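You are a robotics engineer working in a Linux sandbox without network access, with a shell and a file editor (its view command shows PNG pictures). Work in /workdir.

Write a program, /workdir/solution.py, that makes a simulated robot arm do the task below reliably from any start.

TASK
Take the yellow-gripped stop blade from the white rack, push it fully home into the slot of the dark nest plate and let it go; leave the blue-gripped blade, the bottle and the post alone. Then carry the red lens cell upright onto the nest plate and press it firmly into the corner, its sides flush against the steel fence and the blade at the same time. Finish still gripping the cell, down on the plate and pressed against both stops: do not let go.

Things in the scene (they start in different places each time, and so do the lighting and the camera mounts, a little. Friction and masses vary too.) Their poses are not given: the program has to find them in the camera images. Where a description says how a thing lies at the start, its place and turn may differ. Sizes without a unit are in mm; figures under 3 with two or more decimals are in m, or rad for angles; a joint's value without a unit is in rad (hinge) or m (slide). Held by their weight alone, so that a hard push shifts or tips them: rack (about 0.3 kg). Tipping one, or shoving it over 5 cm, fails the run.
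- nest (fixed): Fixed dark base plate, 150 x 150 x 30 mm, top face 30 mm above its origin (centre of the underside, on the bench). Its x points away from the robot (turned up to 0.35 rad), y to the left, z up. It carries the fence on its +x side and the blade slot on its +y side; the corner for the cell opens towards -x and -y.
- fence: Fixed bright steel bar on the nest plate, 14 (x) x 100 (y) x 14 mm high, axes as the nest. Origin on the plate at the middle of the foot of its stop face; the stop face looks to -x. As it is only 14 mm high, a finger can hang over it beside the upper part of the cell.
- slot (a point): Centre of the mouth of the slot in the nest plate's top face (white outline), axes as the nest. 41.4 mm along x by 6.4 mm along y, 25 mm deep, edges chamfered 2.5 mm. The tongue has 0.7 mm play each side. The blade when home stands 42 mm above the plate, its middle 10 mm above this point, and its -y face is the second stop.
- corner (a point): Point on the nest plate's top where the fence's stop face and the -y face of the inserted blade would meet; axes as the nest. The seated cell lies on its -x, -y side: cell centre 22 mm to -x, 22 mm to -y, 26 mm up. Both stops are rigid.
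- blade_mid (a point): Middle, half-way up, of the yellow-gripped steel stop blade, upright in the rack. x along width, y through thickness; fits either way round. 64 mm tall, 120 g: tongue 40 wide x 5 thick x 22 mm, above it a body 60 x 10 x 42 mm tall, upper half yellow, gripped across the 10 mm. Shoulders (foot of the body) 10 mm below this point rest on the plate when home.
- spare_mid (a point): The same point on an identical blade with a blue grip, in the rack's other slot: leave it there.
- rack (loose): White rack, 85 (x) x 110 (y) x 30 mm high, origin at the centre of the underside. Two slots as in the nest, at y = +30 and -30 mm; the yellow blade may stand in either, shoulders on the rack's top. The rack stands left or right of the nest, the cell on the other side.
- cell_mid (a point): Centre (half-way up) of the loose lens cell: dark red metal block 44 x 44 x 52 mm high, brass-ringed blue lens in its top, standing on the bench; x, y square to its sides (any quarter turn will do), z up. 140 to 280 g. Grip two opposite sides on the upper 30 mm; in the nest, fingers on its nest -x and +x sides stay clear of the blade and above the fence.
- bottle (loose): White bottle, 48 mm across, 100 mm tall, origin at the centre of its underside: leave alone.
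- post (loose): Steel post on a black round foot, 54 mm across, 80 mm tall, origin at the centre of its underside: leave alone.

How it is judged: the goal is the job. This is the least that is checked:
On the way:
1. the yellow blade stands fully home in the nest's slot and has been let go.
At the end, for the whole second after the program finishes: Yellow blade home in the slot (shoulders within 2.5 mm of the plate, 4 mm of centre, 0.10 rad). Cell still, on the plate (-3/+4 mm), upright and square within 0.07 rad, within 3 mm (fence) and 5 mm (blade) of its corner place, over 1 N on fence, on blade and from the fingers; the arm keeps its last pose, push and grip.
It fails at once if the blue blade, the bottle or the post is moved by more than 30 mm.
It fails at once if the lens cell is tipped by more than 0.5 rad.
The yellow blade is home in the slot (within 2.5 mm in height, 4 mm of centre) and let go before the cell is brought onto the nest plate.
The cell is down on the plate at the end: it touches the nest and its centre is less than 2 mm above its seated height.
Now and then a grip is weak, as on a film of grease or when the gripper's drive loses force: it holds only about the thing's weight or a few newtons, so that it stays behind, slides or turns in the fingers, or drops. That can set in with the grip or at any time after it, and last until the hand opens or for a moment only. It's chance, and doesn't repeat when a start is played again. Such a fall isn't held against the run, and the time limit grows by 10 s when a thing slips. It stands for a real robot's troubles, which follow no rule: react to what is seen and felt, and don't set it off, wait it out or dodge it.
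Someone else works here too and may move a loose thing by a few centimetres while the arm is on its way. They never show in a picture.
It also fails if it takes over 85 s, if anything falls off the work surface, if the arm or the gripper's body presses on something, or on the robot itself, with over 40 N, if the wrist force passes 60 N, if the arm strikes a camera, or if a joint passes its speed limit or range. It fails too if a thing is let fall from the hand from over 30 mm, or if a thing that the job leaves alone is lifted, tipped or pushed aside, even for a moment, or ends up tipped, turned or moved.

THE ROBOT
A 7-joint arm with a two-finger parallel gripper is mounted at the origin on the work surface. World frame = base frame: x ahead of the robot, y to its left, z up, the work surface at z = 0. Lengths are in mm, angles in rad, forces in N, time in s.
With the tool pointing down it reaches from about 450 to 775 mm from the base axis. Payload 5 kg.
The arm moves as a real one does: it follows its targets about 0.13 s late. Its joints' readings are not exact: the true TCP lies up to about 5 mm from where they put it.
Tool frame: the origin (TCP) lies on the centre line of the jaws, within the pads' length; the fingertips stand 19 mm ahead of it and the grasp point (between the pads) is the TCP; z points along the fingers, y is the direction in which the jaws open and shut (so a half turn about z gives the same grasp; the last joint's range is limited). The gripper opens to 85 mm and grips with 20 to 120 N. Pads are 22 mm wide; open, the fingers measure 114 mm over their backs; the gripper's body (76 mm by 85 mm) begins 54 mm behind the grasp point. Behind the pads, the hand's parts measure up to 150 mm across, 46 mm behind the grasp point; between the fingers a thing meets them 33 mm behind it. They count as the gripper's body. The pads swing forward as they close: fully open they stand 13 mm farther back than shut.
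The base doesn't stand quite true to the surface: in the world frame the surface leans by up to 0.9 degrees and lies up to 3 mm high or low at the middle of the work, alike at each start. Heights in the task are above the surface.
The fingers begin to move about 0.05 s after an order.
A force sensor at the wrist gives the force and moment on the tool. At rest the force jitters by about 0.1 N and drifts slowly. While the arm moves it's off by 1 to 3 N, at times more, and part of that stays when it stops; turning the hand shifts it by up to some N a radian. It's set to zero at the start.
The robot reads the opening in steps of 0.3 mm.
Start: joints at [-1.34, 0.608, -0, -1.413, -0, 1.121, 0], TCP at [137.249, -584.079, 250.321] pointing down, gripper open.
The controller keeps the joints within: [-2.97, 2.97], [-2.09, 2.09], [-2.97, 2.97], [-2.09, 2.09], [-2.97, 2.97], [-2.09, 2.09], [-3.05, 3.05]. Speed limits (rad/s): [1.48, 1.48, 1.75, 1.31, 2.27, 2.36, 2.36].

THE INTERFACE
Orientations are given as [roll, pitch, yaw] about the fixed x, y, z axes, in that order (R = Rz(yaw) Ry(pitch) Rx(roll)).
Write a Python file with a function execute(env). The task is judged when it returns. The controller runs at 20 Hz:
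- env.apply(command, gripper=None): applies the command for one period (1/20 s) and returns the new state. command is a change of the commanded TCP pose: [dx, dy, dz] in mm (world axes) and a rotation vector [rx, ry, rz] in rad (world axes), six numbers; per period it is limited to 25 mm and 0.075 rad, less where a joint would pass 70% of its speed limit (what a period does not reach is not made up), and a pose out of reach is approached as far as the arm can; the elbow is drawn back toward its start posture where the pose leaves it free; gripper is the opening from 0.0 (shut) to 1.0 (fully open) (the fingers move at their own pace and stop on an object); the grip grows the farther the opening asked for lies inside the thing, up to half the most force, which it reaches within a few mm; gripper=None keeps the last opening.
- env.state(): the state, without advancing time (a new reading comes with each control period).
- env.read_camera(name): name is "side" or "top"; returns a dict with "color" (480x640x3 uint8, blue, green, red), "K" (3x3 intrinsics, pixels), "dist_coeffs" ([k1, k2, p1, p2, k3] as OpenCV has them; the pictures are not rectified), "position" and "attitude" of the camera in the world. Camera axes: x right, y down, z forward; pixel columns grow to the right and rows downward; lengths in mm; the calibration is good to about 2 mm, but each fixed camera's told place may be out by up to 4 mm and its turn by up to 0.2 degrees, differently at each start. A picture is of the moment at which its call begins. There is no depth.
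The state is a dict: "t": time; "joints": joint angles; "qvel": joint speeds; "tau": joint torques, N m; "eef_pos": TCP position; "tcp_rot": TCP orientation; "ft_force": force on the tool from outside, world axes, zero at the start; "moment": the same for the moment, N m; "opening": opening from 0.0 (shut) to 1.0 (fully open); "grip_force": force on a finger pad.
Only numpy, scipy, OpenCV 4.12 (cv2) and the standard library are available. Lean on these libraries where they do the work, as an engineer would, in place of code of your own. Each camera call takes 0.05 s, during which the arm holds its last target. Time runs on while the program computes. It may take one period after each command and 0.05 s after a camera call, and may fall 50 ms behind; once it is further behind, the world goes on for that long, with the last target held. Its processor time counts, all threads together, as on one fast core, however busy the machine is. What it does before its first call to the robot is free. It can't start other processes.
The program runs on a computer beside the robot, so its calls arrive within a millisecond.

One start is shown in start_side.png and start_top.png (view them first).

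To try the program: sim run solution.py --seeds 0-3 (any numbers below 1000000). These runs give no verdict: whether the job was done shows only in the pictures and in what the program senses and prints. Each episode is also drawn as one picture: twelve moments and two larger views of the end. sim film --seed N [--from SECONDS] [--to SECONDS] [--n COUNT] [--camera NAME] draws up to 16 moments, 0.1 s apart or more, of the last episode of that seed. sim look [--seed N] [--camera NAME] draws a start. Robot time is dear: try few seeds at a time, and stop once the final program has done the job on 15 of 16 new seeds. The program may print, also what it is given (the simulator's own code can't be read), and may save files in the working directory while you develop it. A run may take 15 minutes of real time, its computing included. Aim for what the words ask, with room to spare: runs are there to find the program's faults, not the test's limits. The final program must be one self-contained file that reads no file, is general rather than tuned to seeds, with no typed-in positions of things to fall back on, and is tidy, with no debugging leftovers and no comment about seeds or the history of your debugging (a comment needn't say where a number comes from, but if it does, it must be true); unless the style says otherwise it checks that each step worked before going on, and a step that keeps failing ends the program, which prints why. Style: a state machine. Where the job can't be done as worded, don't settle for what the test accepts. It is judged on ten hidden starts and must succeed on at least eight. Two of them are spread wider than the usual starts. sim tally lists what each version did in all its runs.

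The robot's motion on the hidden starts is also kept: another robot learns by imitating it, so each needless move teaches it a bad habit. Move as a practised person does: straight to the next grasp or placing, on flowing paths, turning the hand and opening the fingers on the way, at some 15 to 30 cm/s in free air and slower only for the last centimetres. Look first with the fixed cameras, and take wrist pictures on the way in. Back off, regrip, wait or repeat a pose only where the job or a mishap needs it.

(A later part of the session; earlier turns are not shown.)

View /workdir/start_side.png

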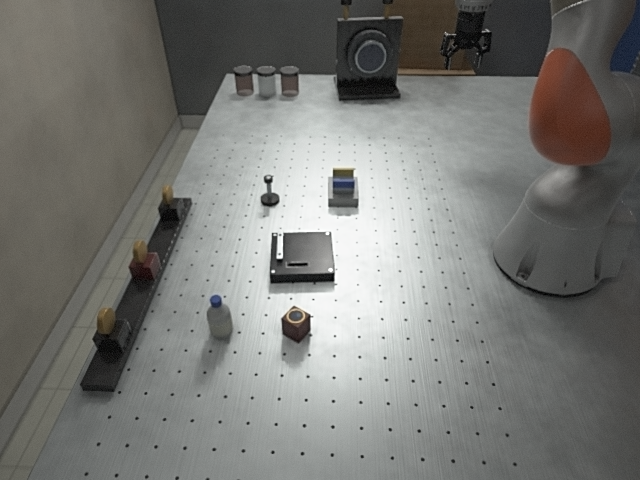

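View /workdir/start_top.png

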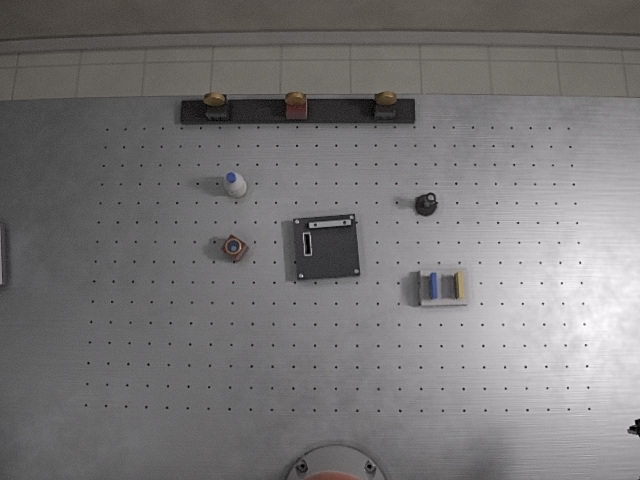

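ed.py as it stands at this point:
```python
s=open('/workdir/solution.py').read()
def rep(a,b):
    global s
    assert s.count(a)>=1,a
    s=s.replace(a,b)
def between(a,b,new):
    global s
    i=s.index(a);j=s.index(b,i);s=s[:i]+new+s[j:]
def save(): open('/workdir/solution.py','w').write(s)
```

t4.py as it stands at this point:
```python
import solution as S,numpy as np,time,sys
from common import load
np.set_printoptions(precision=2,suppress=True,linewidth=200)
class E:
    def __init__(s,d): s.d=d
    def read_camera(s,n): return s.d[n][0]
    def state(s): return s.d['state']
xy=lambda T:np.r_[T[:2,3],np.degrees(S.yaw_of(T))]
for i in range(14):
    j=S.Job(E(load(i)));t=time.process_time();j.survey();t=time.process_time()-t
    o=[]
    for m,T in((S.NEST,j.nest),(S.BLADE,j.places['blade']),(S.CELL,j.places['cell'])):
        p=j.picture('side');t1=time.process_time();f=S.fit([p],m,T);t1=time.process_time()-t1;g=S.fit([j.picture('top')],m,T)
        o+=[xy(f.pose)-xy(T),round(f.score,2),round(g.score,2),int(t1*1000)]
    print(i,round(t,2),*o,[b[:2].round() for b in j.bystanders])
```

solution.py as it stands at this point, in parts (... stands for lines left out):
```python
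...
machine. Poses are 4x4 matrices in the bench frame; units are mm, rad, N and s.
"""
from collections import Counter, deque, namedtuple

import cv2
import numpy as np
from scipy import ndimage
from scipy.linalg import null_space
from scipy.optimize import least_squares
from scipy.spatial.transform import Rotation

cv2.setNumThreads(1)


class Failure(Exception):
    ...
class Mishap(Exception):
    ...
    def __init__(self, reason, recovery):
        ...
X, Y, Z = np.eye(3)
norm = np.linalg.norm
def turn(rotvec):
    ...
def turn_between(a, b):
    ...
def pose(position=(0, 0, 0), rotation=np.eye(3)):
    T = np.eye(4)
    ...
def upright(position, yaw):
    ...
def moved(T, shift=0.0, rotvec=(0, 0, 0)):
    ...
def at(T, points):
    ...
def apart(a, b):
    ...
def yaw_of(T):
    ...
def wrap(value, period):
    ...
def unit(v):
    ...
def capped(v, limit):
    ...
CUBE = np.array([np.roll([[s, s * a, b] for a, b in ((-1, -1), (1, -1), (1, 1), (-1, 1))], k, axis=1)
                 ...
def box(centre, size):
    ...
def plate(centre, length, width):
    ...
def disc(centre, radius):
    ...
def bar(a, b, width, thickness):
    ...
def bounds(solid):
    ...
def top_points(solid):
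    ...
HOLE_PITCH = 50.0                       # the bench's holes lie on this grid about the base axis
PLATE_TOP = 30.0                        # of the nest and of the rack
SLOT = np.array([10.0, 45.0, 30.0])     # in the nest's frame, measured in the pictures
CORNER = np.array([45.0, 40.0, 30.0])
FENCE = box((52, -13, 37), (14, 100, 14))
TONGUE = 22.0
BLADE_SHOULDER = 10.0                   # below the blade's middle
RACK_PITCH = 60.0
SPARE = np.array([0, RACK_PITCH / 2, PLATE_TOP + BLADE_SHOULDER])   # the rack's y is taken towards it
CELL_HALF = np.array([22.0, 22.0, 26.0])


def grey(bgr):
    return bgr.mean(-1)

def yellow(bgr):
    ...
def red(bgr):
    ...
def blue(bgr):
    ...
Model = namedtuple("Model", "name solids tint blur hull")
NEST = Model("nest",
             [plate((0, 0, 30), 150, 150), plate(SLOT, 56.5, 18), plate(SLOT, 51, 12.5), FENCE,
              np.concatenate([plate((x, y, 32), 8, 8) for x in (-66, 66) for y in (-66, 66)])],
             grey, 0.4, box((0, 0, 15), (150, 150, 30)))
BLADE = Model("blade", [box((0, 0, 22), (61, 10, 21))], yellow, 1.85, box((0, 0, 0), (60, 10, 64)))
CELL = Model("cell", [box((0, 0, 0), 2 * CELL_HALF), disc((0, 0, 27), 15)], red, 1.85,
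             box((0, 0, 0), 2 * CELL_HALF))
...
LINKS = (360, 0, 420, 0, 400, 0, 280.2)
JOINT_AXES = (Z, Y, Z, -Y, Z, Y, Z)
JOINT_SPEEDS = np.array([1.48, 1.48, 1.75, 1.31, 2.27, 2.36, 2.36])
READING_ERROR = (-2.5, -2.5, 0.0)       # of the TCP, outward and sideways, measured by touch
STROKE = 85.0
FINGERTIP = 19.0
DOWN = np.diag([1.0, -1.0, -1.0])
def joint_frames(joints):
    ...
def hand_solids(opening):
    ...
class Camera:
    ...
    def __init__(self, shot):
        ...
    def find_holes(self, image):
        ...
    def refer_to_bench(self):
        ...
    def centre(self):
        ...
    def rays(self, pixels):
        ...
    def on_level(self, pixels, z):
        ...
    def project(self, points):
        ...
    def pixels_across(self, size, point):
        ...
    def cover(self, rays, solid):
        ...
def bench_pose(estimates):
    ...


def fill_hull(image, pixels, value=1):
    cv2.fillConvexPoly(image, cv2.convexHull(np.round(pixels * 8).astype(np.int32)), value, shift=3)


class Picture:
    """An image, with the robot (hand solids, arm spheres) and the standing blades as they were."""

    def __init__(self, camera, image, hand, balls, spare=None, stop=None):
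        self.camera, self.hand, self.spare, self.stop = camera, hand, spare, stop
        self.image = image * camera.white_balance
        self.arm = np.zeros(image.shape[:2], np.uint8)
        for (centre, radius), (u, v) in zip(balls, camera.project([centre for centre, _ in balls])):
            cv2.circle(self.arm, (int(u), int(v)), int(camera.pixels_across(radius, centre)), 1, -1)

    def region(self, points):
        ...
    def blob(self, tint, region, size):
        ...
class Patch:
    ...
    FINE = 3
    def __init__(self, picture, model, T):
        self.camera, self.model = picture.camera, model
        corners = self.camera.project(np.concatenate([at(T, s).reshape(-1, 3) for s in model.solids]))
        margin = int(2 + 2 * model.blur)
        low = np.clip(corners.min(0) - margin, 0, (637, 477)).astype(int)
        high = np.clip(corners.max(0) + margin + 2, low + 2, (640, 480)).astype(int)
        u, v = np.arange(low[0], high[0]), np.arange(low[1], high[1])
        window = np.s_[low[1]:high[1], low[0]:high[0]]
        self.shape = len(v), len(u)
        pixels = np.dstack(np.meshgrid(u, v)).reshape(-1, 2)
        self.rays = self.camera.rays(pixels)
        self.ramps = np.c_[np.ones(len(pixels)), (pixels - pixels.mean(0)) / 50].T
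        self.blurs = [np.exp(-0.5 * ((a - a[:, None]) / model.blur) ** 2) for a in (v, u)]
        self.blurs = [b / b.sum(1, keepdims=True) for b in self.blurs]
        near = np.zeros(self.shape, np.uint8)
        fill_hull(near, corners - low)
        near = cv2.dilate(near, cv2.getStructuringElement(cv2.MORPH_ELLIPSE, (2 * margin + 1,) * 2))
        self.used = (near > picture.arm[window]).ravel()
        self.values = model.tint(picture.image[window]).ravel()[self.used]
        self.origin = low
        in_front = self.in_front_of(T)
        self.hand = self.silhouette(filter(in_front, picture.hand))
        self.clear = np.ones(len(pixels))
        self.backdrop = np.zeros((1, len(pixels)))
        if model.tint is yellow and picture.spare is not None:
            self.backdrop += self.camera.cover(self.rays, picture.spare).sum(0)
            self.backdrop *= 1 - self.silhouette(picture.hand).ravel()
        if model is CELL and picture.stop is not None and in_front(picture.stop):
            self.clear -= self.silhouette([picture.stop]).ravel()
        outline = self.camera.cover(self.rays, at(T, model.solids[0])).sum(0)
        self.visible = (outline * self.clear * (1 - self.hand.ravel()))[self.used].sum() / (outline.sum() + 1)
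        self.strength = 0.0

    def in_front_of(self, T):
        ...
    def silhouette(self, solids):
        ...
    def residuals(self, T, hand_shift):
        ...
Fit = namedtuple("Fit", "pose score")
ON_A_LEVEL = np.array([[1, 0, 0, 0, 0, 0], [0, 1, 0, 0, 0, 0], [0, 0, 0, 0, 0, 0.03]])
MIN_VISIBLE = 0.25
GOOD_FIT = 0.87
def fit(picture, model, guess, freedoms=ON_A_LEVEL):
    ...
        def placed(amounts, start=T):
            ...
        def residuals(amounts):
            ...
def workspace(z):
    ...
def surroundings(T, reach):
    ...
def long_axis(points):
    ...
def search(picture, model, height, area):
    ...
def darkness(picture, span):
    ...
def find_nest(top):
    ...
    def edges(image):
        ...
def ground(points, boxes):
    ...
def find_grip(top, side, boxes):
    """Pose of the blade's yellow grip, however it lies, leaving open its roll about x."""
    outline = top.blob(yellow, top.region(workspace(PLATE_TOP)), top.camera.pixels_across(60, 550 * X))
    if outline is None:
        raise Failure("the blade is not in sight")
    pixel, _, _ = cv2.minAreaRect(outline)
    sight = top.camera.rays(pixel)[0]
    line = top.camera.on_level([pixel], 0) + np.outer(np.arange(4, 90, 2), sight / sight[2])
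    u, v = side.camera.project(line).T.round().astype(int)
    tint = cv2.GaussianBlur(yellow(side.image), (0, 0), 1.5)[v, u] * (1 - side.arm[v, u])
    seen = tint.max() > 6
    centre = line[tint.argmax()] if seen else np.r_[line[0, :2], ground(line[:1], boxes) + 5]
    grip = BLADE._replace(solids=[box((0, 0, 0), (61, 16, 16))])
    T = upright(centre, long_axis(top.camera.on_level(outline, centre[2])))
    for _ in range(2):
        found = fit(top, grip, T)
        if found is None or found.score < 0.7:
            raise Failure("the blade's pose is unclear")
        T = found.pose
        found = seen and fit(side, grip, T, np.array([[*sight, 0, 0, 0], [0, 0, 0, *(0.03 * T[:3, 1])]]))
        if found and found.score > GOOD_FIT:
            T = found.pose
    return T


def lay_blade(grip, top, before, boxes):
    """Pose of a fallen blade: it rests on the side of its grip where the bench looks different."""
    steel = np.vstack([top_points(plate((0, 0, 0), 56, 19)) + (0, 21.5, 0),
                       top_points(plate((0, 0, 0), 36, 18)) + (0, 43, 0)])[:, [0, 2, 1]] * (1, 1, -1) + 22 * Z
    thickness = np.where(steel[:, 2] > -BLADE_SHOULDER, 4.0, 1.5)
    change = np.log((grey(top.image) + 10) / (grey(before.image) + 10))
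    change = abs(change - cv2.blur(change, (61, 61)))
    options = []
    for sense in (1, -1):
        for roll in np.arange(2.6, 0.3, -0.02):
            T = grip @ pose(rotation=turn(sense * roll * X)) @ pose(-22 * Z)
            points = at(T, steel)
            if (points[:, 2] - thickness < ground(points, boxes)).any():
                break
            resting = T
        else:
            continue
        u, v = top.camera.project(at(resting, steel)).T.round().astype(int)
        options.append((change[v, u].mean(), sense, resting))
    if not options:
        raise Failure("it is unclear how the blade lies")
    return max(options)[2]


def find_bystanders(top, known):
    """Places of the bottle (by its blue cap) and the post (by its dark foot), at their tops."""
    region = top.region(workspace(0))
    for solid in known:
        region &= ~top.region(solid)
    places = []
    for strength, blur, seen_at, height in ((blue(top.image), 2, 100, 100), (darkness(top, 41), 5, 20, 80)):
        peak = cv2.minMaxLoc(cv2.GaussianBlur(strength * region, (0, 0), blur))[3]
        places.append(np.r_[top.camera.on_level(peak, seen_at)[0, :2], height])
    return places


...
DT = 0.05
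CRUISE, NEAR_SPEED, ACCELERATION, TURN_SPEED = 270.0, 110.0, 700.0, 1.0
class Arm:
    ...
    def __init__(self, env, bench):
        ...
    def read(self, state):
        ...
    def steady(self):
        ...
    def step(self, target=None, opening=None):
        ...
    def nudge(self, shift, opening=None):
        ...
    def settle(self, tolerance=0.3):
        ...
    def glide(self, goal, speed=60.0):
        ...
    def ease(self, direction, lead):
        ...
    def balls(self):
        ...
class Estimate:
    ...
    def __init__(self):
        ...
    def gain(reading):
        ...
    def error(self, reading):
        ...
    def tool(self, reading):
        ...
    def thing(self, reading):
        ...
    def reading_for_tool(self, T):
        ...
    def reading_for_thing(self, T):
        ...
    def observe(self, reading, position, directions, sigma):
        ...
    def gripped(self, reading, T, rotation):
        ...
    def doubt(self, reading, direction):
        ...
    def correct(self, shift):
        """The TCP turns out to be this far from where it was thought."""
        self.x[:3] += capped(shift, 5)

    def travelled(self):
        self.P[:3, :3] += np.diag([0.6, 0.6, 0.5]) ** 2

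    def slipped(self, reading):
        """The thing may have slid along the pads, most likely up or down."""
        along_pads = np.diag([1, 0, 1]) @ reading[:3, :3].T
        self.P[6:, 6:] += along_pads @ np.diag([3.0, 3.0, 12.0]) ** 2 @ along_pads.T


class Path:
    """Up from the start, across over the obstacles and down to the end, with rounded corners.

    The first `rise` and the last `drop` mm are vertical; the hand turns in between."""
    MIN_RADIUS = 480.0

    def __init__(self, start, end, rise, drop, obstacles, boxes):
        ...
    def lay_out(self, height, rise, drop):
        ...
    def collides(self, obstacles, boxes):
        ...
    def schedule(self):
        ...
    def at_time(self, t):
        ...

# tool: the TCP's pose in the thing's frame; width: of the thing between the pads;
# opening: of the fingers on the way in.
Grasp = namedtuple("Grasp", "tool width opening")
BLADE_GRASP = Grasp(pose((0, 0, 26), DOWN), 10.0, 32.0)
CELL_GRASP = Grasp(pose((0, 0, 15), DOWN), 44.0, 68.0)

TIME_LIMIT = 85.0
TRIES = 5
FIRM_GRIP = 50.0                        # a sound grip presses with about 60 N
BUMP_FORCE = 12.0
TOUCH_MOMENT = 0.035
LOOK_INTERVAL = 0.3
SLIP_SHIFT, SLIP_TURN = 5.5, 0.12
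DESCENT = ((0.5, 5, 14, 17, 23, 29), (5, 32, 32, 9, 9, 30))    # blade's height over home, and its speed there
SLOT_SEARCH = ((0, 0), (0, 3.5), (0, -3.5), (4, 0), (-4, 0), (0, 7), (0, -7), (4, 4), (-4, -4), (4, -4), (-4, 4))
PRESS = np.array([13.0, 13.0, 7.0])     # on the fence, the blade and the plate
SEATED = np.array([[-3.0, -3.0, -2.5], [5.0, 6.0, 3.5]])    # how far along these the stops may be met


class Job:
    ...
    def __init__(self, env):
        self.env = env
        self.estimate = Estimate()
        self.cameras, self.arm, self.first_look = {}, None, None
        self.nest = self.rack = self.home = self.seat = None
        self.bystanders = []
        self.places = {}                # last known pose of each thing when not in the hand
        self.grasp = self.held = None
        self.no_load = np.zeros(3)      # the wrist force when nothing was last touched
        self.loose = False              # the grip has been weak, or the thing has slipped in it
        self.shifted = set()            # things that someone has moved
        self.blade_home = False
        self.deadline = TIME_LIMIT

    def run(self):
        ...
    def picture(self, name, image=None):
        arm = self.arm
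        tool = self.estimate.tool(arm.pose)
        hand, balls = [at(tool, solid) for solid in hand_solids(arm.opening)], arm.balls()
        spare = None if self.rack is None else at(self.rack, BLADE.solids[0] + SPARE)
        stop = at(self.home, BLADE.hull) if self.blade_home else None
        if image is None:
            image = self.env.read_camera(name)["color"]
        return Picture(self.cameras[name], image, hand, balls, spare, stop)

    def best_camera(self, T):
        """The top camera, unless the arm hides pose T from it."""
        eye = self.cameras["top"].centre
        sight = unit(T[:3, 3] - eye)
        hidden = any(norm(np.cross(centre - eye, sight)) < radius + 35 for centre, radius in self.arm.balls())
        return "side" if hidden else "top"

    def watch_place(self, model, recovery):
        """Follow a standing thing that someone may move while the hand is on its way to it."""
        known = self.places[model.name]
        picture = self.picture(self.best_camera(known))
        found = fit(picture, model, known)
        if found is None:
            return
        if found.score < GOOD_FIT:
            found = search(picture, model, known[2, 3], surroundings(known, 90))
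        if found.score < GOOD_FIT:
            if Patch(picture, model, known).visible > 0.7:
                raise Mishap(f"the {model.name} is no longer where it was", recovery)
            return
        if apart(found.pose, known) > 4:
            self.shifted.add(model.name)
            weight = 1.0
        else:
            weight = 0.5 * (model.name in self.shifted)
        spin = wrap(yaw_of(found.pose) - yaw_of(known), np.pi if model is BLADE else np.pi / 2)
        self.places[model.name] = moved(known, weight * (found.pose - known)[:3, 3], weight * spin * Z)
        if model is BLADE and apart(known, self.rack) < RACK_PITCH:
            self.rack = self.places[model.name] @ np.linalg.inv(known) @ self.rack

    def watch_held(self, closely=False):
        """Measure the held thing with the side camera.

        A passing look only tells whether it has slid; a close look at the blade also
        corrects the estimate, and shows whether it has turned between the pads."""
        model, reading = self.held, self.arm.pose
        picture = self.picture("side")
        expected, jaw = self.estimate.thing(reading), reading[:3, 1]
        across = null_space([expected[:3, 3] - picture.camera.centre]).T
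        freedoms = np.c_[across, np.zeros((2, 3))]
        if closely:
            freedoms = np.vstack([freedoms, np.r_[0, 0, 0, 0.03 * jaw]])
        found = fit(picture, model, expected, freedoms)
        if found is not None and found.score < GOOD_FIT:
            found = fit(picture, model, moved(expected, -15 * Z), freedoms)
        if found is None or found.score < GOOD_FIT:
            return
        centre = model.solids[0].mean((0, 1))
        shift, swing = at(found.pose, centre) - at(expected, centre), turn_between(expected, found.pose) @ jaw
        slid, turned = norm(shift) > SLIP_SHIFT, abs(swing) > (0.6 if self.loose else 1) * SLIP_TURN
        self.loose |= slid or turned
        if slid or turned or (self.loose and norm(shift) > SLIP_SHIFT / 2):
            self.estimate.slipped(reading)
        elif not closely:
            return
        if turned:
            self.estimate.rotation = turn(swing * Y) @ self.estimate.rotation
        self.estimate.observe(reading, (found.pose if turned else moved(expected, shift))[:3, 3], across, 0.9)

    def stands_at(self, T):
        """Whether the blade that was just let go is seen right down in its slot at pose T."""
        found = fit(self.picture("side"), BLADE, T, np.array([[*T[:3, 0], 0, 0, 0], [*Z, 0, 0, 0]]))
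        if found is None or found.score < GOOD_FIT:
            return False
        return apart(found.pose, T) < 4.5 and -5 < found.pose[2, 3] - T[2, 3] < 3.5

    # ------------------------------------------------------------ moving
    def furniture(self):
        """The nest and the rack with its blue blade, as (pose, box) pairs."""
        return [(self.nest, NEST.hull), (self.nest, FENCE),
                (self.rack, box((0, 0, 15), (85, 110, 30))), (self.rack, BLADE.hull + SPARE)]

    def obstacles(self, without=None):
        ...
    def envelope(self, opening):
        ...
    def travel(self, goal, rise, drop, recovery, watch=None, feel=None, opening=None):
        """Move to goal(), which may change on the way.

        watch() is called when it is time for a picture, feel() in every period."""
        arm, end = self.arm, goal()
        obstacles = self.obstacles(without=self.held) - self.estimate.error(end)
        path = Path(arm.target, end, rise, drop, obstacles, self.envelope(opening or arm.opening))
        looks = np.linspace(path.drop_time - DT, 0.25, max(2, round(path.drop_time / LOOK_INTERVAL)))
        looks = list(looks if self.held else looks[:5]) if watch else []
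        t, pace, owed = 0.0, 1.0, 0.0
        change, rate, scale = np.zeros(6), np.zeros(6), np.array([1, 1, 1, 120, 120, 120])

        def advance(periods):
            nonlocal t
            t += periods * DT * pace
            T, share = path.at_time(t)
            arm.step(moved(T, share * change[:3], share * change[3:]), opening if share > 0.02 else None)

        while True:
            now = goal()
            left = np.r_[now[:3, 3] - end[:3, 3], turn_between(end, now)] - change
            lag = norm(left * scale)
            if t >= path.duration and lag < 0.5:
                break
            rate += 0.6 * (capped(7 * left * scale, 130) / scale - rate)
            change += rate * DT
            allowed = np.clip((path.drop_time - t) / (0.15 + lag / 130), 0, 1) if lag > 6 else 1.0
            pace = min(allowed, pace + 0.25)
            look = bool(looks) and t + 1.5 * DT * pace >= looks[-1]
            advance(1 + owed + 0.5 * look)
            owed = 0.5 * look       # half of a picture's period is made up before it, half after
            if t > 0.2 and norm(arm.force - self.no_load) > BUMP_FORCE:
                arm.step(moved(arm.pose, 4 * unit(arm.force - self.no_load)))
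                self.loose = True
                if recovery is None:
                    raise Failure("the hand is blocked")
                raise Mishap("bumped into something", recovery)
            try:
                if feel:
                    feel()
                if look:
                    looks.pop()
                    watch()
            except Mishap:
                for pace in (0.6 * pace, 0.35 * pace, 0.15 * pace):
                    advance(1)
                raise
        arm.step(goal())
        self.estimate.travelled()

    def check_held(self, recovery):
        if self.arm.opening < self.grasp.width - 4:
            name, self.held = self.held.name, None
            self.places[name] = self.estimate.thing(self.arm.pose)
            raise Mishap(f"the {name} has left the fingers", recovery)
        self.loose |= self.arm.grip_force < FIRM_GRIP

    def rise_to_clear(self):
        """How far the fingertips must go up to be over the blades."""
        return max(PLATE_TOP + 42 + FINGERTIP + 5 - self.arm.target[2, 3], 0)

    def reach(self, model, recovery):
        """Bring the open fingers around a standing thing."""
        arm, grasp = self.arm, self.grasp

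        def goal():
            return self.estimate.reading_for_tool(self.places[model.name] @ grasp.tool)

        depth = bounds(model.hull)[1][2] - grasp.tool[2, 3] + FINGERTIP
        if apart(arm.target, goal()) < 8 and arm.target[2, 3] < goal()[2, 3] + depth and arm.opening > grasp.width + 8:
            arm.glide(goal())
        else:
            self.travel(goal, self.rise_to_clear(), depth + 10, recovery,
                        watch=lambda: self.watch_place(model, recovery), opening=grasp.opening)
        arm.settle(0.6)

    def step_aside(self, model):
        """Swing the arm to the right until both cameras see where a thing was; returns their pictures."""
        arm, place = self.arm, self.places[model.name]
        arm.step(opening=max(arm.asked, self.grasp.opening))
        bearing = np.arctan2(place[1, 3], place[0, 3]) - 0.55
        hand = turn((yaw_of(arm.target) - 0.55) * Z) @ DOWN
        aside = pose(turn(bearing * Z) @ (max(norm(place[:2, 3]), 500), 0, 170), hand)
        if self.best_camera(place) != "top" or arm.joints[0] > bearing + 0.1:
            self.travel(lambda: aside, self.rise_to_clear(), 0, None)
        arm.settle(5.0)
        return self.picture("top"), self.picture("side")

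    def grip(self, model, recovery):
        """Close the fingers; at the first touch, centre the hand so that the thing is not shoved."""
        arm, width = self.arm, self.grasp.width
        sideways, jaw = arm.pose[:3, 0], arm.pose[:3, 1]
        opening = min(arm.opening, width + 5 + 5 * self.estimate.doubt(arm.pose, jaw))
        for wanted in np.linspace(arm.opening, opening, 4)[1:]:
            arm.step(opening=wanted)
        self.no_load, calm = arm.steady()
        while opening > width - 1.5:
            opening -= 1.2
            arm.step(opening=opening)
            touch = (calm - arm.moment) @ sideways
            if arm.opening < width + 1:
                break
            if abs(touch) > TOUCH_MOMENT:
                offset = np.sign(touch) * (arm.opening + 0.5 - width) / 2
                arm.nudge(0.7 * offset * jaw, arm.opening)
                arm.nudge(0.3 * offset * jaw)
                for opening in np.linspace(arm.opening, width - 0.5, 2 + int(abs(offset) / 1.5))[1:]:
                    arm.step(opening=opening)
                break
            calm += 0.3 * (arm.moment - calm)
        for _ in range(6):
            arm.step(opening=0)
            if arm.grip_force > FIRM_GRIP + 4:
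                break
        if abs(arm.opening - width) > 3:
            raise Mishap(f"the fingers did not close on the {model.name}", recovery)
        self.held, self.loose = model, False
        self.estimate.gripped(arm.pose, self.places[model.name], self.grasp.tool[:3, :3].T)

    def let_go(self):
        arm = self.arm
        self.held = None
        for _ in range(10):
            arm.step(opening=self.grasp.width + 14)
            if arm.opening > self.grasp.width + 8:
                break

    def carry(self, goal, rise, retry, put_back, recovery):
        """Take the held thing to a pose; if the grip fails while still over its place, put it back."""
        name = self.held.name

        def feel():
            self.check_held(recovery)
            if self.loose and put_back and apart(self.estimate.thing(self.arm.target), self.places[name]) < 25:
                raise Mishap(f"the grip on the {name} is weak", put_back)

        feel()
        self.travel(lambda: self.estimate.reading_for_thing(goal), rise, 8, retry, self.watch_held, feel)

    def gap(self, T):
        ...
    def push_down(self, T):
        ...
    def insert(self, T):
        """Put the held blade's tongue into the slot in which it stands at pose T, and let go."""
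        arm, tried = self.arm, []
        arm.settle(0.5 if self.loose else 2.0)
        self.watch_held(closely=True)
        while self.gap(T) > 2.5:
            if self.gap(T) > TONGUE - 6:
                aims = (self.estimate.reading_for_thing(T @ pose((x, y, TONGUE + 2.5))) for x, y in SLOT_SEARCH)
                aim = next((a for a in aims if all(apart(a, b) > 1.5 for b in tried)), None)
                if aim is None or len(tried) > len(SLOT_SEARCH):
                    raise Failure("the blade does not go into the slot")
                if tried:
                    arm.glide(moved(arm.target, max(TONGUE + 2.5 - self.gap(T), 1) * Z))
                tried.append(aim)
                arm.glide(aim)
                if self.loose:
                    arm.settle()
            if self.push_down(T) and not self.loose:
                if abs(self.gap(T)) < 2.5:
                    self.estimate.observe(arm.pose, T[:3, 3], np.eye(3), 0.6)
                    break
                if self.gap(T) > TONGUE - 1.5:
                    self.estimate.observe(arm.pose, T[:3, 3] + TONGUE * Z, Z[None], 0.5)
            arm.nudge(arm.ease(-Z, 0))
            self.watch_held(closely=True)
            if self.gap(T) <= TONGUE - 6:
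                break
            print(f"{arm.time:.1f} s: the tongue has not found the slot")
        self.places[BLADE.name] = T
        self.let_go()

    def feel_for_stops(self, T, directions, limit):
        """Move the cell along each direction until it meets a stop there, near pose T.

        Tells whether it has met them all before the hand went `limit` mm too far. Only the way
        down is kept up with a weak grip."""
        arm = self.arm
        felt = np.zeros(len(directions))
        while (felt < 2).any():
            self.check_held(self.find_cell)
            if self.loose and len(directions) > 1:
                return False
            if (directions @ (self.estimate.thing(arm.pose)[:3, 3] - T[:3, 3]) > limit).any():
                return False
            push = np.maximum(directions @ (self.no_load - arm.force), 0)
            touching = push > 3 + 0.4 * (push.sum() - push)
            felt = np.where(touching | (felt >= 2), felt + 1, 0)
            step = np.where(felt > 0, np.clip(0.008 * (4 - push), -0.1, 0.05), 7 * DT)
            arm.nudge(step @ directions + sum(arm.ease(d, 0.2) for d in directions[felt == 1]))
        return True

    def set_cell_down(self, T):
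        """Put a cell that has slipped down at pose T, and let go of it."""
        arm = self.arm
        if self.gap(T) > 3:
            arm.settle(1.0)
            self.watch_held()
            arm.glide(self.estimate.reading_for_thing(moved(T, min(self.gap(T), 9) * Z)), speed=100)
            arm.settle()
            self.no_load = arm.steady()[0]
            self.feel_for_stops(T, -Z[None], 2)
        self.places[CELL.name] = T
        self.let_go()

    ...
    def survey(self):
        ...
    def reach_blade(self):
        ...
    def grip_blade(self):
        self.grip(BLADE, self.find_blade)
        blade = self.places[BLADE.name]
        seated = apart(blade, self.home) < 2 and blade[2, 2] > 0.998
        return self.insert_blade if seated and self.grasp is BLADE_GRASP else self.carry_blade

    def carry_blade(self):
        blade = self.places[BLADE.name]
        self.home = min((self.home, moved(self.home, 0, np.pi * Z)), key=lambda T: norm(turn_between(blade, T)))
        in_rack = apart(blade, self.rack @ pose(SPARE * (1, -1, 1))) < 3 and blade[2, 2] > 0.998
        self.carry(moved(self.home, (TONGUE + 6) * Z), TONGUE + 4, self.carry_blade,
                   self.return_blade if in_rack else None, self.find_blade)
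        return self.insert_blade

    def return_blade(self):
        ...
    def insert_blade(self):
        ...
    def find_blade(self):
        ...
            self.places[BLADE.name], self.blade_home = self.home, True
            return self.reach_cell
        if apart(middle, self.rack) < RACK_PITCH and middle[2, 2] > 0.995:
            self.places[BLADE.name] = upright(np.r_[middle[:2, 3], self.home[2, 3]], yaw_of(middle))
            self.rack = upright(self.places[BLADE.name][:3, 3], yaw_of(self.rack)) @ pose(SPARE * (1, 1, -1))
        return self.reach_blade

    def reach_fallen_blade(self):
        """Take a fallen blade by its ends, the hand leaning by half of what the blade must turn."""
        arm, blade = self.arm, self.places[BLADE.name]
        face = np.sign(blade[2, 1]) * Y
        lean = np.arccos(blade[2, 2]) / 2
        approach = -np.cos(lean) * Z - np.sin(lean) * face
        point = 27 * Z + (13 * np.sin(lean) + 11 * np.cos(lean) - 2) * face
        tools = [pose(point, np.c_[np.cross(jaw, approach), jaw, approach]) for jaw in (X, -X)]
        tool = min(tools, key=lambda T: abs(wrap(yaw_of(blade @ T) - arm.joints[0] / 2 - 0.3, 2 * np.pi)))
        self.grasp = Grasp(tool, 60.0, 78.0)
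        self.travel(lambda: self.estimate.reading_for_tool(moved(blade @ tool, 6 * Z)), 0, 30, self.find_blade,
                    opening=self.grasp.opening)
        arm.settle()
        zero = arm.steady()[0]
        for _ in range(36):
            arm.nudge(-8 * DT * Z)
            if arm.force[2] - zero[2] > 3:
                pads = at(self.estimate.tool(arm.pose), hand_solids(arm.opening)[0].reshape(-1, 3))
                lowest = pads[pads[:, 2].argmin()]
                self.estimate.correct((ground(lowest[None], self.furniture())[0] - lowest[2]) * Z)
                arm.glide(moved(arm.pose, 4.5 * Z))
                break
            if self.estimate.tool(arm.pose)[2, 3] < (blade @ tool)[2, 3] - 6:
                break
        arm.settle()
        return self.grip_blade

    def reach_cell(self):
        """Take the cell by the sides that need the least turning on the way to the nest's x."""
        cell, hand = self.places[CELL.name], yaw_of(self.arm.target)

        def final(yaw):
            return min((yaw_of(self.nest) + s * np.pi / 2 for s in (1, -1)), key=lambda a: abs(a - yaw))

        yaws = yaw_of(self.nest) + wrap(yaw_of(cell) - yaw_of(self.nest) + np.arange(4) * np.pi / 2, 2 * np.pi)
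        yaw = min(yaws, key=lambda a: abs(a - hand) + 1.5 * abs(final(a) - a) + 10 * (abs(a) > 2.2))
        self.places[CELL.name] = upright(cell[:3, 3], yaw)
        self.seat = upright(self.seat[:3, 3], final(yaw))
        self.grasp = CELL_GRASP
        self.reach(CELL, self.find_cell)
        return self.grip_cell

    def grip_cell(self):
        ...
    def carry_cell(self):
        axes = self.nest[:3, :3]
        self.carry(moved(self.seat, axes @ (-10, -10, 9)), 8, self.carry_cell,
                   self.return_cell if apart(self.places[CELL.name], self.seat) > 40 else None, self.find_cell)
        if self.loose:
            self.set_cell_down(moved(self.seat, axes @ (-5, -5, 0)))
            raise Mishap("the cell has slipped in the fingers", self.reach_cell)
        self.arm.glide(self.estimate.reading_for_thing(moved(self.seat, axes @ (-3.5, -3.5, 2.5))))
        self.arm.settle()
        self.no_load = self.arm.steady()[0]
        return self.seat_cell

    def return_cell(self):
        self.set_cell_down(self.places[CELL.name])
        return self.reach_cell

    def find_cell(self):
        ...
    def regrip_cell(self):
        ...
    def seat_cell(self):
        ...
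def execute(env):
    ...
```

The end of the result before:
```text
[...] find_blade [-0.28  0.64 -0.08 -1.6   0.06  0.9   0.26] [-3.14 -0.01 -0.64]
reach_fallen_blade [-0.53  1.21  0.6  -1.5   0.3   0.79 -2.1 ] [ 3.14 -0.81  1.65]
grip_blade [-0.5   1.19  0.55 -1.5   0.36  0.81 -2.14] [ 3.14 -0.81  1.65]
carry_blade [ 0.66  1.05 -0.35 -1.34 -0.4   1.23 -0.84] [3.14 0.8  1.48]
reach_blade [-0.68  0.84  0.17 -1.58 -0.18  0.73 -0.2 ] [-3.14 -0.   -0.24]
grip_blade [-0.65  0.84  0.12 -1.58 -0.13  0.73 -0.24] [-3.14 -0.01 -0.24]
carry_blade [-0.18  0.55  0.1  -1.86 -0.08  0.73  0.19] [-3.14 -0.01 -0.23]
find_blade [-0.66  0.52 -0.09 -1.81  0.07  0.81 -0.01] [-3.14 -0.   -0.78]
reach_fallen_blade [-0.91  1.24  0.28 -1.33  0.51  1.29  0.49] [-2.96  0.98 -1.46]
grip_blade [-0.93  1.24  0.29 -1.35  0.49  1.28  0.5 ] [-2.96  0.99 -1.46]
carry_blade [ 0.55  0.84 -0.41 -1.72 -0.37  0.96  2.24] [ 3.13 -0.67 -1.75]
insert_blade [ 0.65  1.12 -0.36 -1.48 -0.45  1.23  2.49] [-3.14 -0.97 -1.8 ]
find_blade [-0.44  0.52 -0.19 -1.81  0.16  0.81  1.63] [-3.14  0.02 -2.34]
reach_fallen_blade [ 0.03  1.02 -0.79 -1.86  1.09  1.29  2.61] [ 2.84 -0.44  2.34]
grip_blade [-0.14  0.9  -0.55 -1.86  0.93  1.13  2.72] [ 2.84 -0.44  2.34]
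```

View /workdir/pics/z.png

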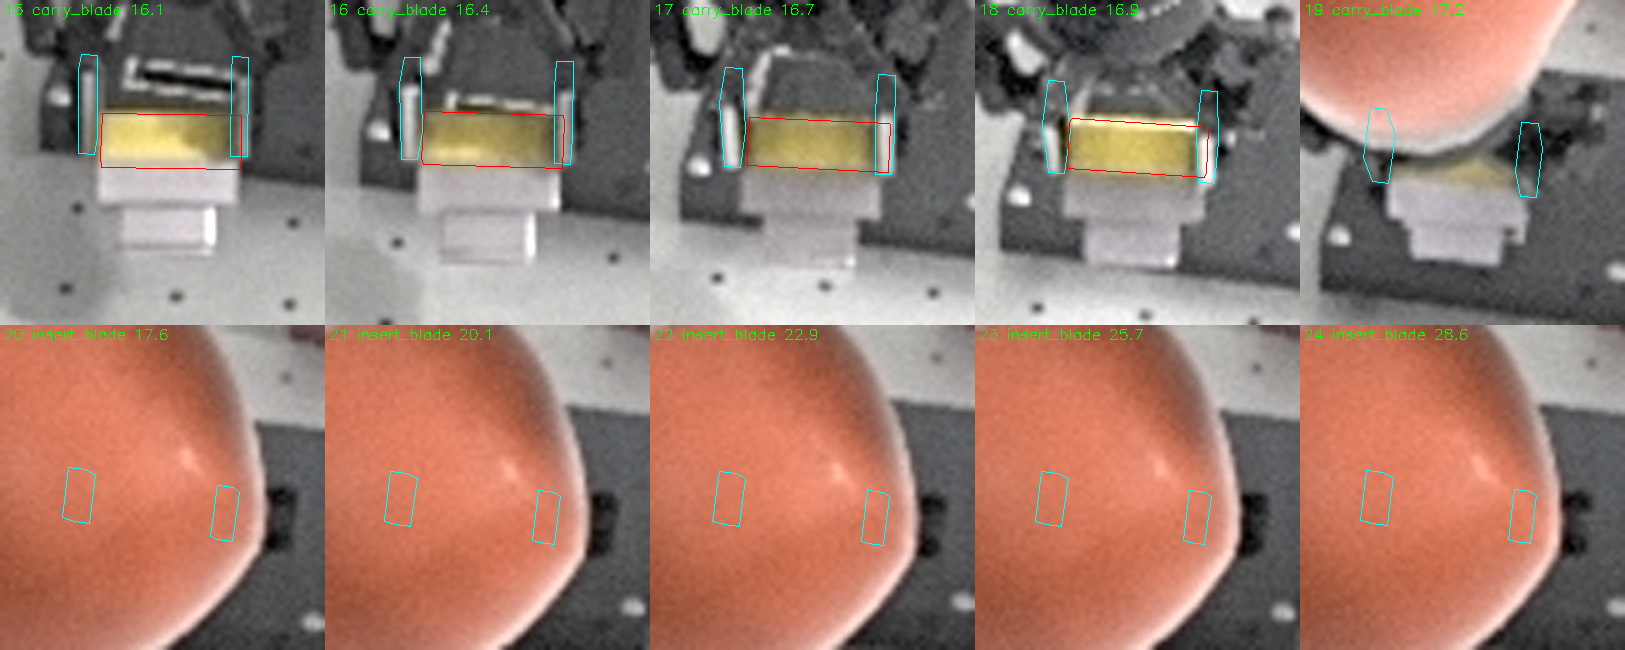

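```bash
cd /workdir; python3 - <<'E'
from ed import *
# screens
rep('''    """An image, with the robot (hand solids, arm spheres) and the standing blades as they were."""

    def __init__(self, camera, image, hand, balls, spare=None, stop=None):
        self.camera, self.hand, self.spare, self.stop = camera, hand, spare, stop''','''    """An image, with what may hide things in it: hand solids, arm spheres and standing boxes.

    The blue grip is kept as `spare`, since its colour runs into the yellow one's."""

    def __init__(self, camera, image, hand, balls, boxes, spare):
        self.camera, self.hand, self.boxes, self.spare = camera, hand, boxes, spare''')
rep('''        self.clear = np.ones(len(pixels))
''','''        taller = [solid for solid in picture.boxes if solid[..., 2].max() > T[2, 3]]
        self.clear = 1 - self.silhouette(filter(in_front, taller)).ravel()
''')
rep('''        if model is CELL and picture.stop is not None and in_front(picture.stop):
            self.clear -= self.silhouette([picture.stop]).ravel()
''','')
between("        spare = None if self.rack","    def best_camera",'''        boxes, spare = [], None
        if self.rack is not None:
            boxes = [at(self.nest, NEST.hull), at(self.rack, RACK)] + [at(self.home, BLADE.hull)] * self.blade_home
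            spare = at(self.rack, BLADE.solids[0] + SPARE)
        if image is None:
            image = self.env.read_camera(name)["color"]
        return Picture(self.cameras[name], image, hand, balls, boxes, spare)

''')
rep("RACK_PITCH = 60.0\n","RACK = box((0, 0, 15), (85, 110, 30))\nRACK_PITCH = 60.0\n")
rep('''        return [(self.nest, NEST.hull), (self.nest, FENCE),
                (self.rack, box((0, 0, 15), (85, 110, 30))), (self.rack, BLADE.hull + SPARE)]''','''        return [(self.nest, NEST.hull), (self.nest, FENCE), (self.rack, RACK), (self.rack, BLADE.hull + SPARE)]''')
between("    seen = tint.max() > 6","def find_bystanders",'''    centre = line[tint.argmax()]
    grip = BLADE._replace(solids=[box((0, 0, 0), (61, 16, 16))])
    T = upright(centre, long_axis(top.camera.on_level(outline, centre[2])))
    for _ in range(2):
        found = fit(top, grip, T)
        if found is None or found.score < 0.7:
            raise Failure("the blade's pose is unclear")
        T = found.pose
        found = fit(side, grip, T, np.array([[*sight, 0, 0, 0], [0, 0, 0, *(0.03 * T[:3, 1])]]))
        in_view = found is not None and found.score > GOOD_FIT
        T = found.pose if in_view else T
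    height = T[2, 3] - ground(T[None, :3, 3], boxes)[0]
    if not in_view or height < 13:
        T = upright(T[:3, 3] + (5 - height) * sight / sight[2], yaw_of(T))
    return T


def lay_blade(grip, top, before, boxes):
    """Pose of a fallen blade: it rests on that side of its grip where new edges show."""
    x, z = np.vstack([top_points(plate((0, 0, 0), 60, 20)), top_points(plate((0, -21, 0), 40, 20))]).T[:2]
    steel = np.c_[x, 0 * x, z]
    thickness = np.where(z > -10.5, 4.5, 2.0)
    now, then = grey(top.image), grey(before.image)
    change = cv2.GaussianBlur(now - then * cv2.blur(now, (61, 61)) / cv2.blur(then, (61, 61)), (0, 0), 0.7)
    edges = cv2.blur(np.hypot(*np.gradient(change)), (3, 3))
    options = []
    for sense in (1, -1):
        def lying(roll):
            return grip @ pose(rotation=turn(sense * roll * X)) @ pose(-22 * Z)

        def sunk(roll):
            points = at(lying(roll), steel)
            return (points[:, 2] - thickness < ground(points, boxes)).any()

        roll = next(filter(sunk, np.arange(2.6, 0.3, -0.02)), None)
        if roll is not None:
            T = lying(np.pi / 2 if abs(roll - np.pi / 2) < 0.1 else roll)
            u, v = top.camera.project(at(T, steel[z < 5])).T.round().astype(int)
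            options.append((np.median(edges[v, u]), sense, T))
    if not options:
        raise Failure("it is unclear how the blade lies")
    found = fit(top, BLADE, max(options)[2])
    if found is None or found.score < GOOD_FIT:
        raise Failure("it is unclear how the blade lies")
    return found.pose


''')
between("    def slipped(self","class Path",'''    def slipped(self, reading, sideways):
        """The thing may have slid along the pads, up or down or less likely in the given direction."""
        slides = np.array([12 * Z, 4 * sideways]) @ reading[:3, :3] * (1, 0, 1)
        self.P[6:, 6:] += slides.T @ slides


''')
rep("from scipy.linalg import null_space\n","")
between("        model, reading = self.held, self.arm.pose","    def stands_at",'''        model, reading = self.held, self.arm.pose
        if model is BLADE and self.grasp is not BLADE_GRASP:
            return
        picture = self.picture("side")
        expected, jaw = self.estimate.thing(reading), reading[:3, 1]
        sight = unit(expected[:3, 3] - picture.camera.centre)
        sideways = unit(np.cross(sight, Z))
        across = np.array([sideways, np.cross(sideways, sight)])
        freedoms = np.c_[across, np.zeros((2, 3))]
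        if closely:
            freedoms = np.vstack([freedoms, np.r_[0, 0, 0, 0.03 * jaw]])
        found = fit(picture, model, expected, freedoms)
        if found is not None and found.score < GOOD_FIT:
            found = fit(picture, model, moved(expected, -15 * Z), freedoms)
        if found is None or found.score < GOOD_FIT:
            return
        centre = model.solids[0].mean((0, 1))
        shift, swing = at(found.pose, centre) - at(expected, centre), turn_between(expected, found.pose) @ jaw
        slide = norm(across @ shift * (closely, 1)) / SLIP_SHIFT
        alert = 0.5 if self.loose else 1.0
        turned = abs(swing) > alert * SLIP_TURN
        if slide > alert or turned:
            self.loose = True
            self.estimate.slipped(reading, sideways * closely)
        elif not closely:
            return
        if turned:
            self.estimate.rotation = turn(swing * Y) @ self.estimate.rotation
        seen = found.pose if turned else moved(expected, shift)
        self.estimate.observe(reading, seen[:3, 3], across if closely else across[1:], 1.2)

''')
rep("SLIP_SHIFT, SLIP_TURN = 5.5, 0.12","SLIP_SHIFT, SLIP_TURN = 5.0, 0.14")
between("    def check_held","    def rise_to_clear",'''    def check_held(self):
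        if self.arm.opening < self.grasp.width - 5:
            model, self.held = self.held, None
            self.places[model.name] = self.estimate.thing(self.arm.pose)
            raise Mishap(f"the {model.name} has left the fingers", self.finder(model))
        self.loose |= self.arm.grip_force < FIRM_GRIP

    def finder(self, model):
        return self.find_blade if model is BLADE else self.find_cell

''')
import re,ed
ed.s=re.sub(r"self\.check_held\([a-z_.]+\)","self.check_held()",ed.s)
rep("def watch_place(self, model, recovery)","def watch_place(self, model)");rep('no longer where it was", recovery)','no longer where it was", self.finder(model))')
rep("self.watch_place(model, recovery)","self.watch_place(model)")
rep("def reach(self, model, recovery)","def reach(self, model)");rep("depth + 10, recovery,","depth + 10, self.finder(model),")
rep("def grip(self, model, recovery)","def grip(self, model)");rep('close on the {model.name}", recovery)','close on the {model.name}", self.finder(model))')
ed.s=re.sub(r"self\.(reach|grip)\((BLADE|CELL), self\.find_[a-z]+\)",r"self.\1(\2)",ed.s)
rep("retry, put_back, recovery)","retry, put_back=None)")
rep("if in_rack else None, self.find_blade)","if in_rack else None)");rep("> 40 else None, self.find_cell)","> 40 else None)")
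rep("abs(arm.opening - width) > 3","abs(arm.opening - width) > 5")
rep("hand = turn((yaw_of(arm.target) - 0.55) * Z) @ DOWN","hand = turn(np.clip(bearing, yaw_of(arm.target) - 1.5, yaw_of(arm.target) + 1.5) * Z) @ DOWN")
rep("def set_cell_down","def set_down");rep("self.set_cell_down","self.set_down")
rep('"""Put a cell that has slipped down at pose T, and let go of it."""','"""Lower the held thing onto the surface at pose T, and let go of it."""')
rep("        self.places[CELL.name] = T\n        self.let_go()","        self.places[self.held.name] = T\n        self.let_go()")
rep('"""Move the cell along each','"""Move the held thing along each')
rep("TIME_LIMIT = 85.0\n","");rep("        self.deadline = TIME_LIMIT\n","");rep("TRIES = 5","TRIES = 6")
rep('''        seated = apart(blade, self.home)''','''        if self.grasp is not BLADE_GRASP and self.arm.pose[2, 2] < -0.98:
            return self.lay_blade_on_nest
        seated = apart(blade, self.home)''')
between("    def reach_fallen_blade","        arm.settle()\n        zero = arm.steady()[0]\n        for _ in range(36)",'''    def reach_fallen_blade(self):
        """Take a fallen blade by its ends.

        To stand it up, the hand leans by half of what the blade must turn. Where there is no
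        room for that, the hand stays upright and first lays the blade on the nest."""
        arm, blade = self.arm, self.places[BLADE.name]
        obstacles = self.obstacles(without=BLADE)
        obstacles = obstacles[obstacles[:, 2] > blade[2, 3] - 2]
        tilt = np.arccos(blade[2, 2])
        choices = [(tilt / 2, 27.0)] * bool(abs(blade[0, 2]) < 0.6) + [(tilt, 10.0), (tilt, 20.0), (tilt, 0.0)]
        for angle, height in choices:
            self.grasp = end_grasp(blade, angle, height)
            tool = self.grasp.tool
            local = at(np.linalg.inv(blade @ tool), obstacles)
            if not any(((local > low - 2) & (local < high + 2)).all(1).any()
                       for low, high in self.envelope(self.grasp.opening)):
                break
        else:
            raise Failure("there is no room for the fingers around the fallen blade")
        self.travel(lambda: self.estimate.reading_for_tool(moved(blade @ tool, 3 * Z)),
                    25 * (arm.target[2, 3] < 100), 30, self.find_blade, opening=self.grasp.opening)
''')
rep("arm.glide(moved(arm.pose, 4.5 * Z))","arm.glide(moved(arm.pose, (1.5 - 5.5 * arm.pose[2, 2]) * Z))")
rep("(blade @ tool)[2, 3] - 6:","(blade @ tool)[2, 3] - 9:")
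rep("for _ in range(36):","while True:")
rep('''    def reach_cell(self):''','''    def lay_blade_on_nest(self):
        blade = self.places[BLADE.name]
        options = [self.nest @ pose((-25, -10, PLATE_TOP + 5), turn(yaw * Z) @ turn(roll * X))
                   for yaw in (0, np.pi) for roll in (np.pi / 2, -np.pi / 2)]
        place = min(options, key=lambda T: norm(turn_between(blade, T)))
        self.carry(moved(place, 8 * Z), 10, self.lay_blade_on_nest)
        self.set_down(place)
        return self.reach_fallen_blade

    def reach_cell(self):''')
rep("TRIES = 6",'''
def end_grasp(blade, angle, height):
    """Grasp across the width of a lying blade, `height` from its middle, the hand at an angle to it."""
    face = np.sign(blade[2, 1]) * Y
    approach = -np.cos(angle) * Z - np.sin(angle) * face
    point = height * Z + (13 * np.sin(angle) + 11 * abs(np.cos(angle)) - 2) * face
    tools = [pose(point, np.c_[np.cross(jaw, approach), jaw, approach]) for jaw in (X, -X)]
    return Grasp(max(tools, key=lambda T: (blade @ T)[:2, 0] @ blade[:2, 3]), 60.0, 78.0)


TRIES = 6''')
save()
E
python3 t7.py 811438 802049 823517; python3 t4.py | cut -c1-150 | head -5
```

```text
811438 7.0917 [ 479.77 -173.47    5.00] x [ 1.00 -0.05  0.00] z [0.05 1.00 0.00]
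811438 21.1917 [484.42  -3.06  35.00] x [ 0.94 -0.35  0.00] z [-0.35 -0.94  0.00]
811438 the blade is not in sight
802049 7.0667 [480.42 -65.85  16.31] x [1.00 0.04 0.02] z [-0.04  0.96  0.27]
802049 15.2167 [480.07 -65.55  16.30] x [1.00 0.02 0.02] z [-0.02  0.96  0.27]
802049 the blade's pose is unclear
823517 9.0083 [558.60 127.27   5.00] x [1.00 0.08 0.00] z [ 0.08 -1.00  0.00]
Traceback (most recent call last):
  File "/workdir/t4.py", line 13, in <module>
    p=j.picture('side');t1=time.process_time();f=S.fit([p],m,T);t1=time.process_time()-t1;g=S.fit([j.picture('top')],m,T)
                                                 ~~~~~^^^^^^^^^
  File "/workdir/solution.py", line 399, in fit
    patch = Patch(picture, model, T)
  File "/workdir/solution.py", line 323, in __init__
    self.camera, self.model = picture.camera, model
                              ^^^^^^^^^^^^^^
AttributeError: 'list' object has no attribute 'camera'
```

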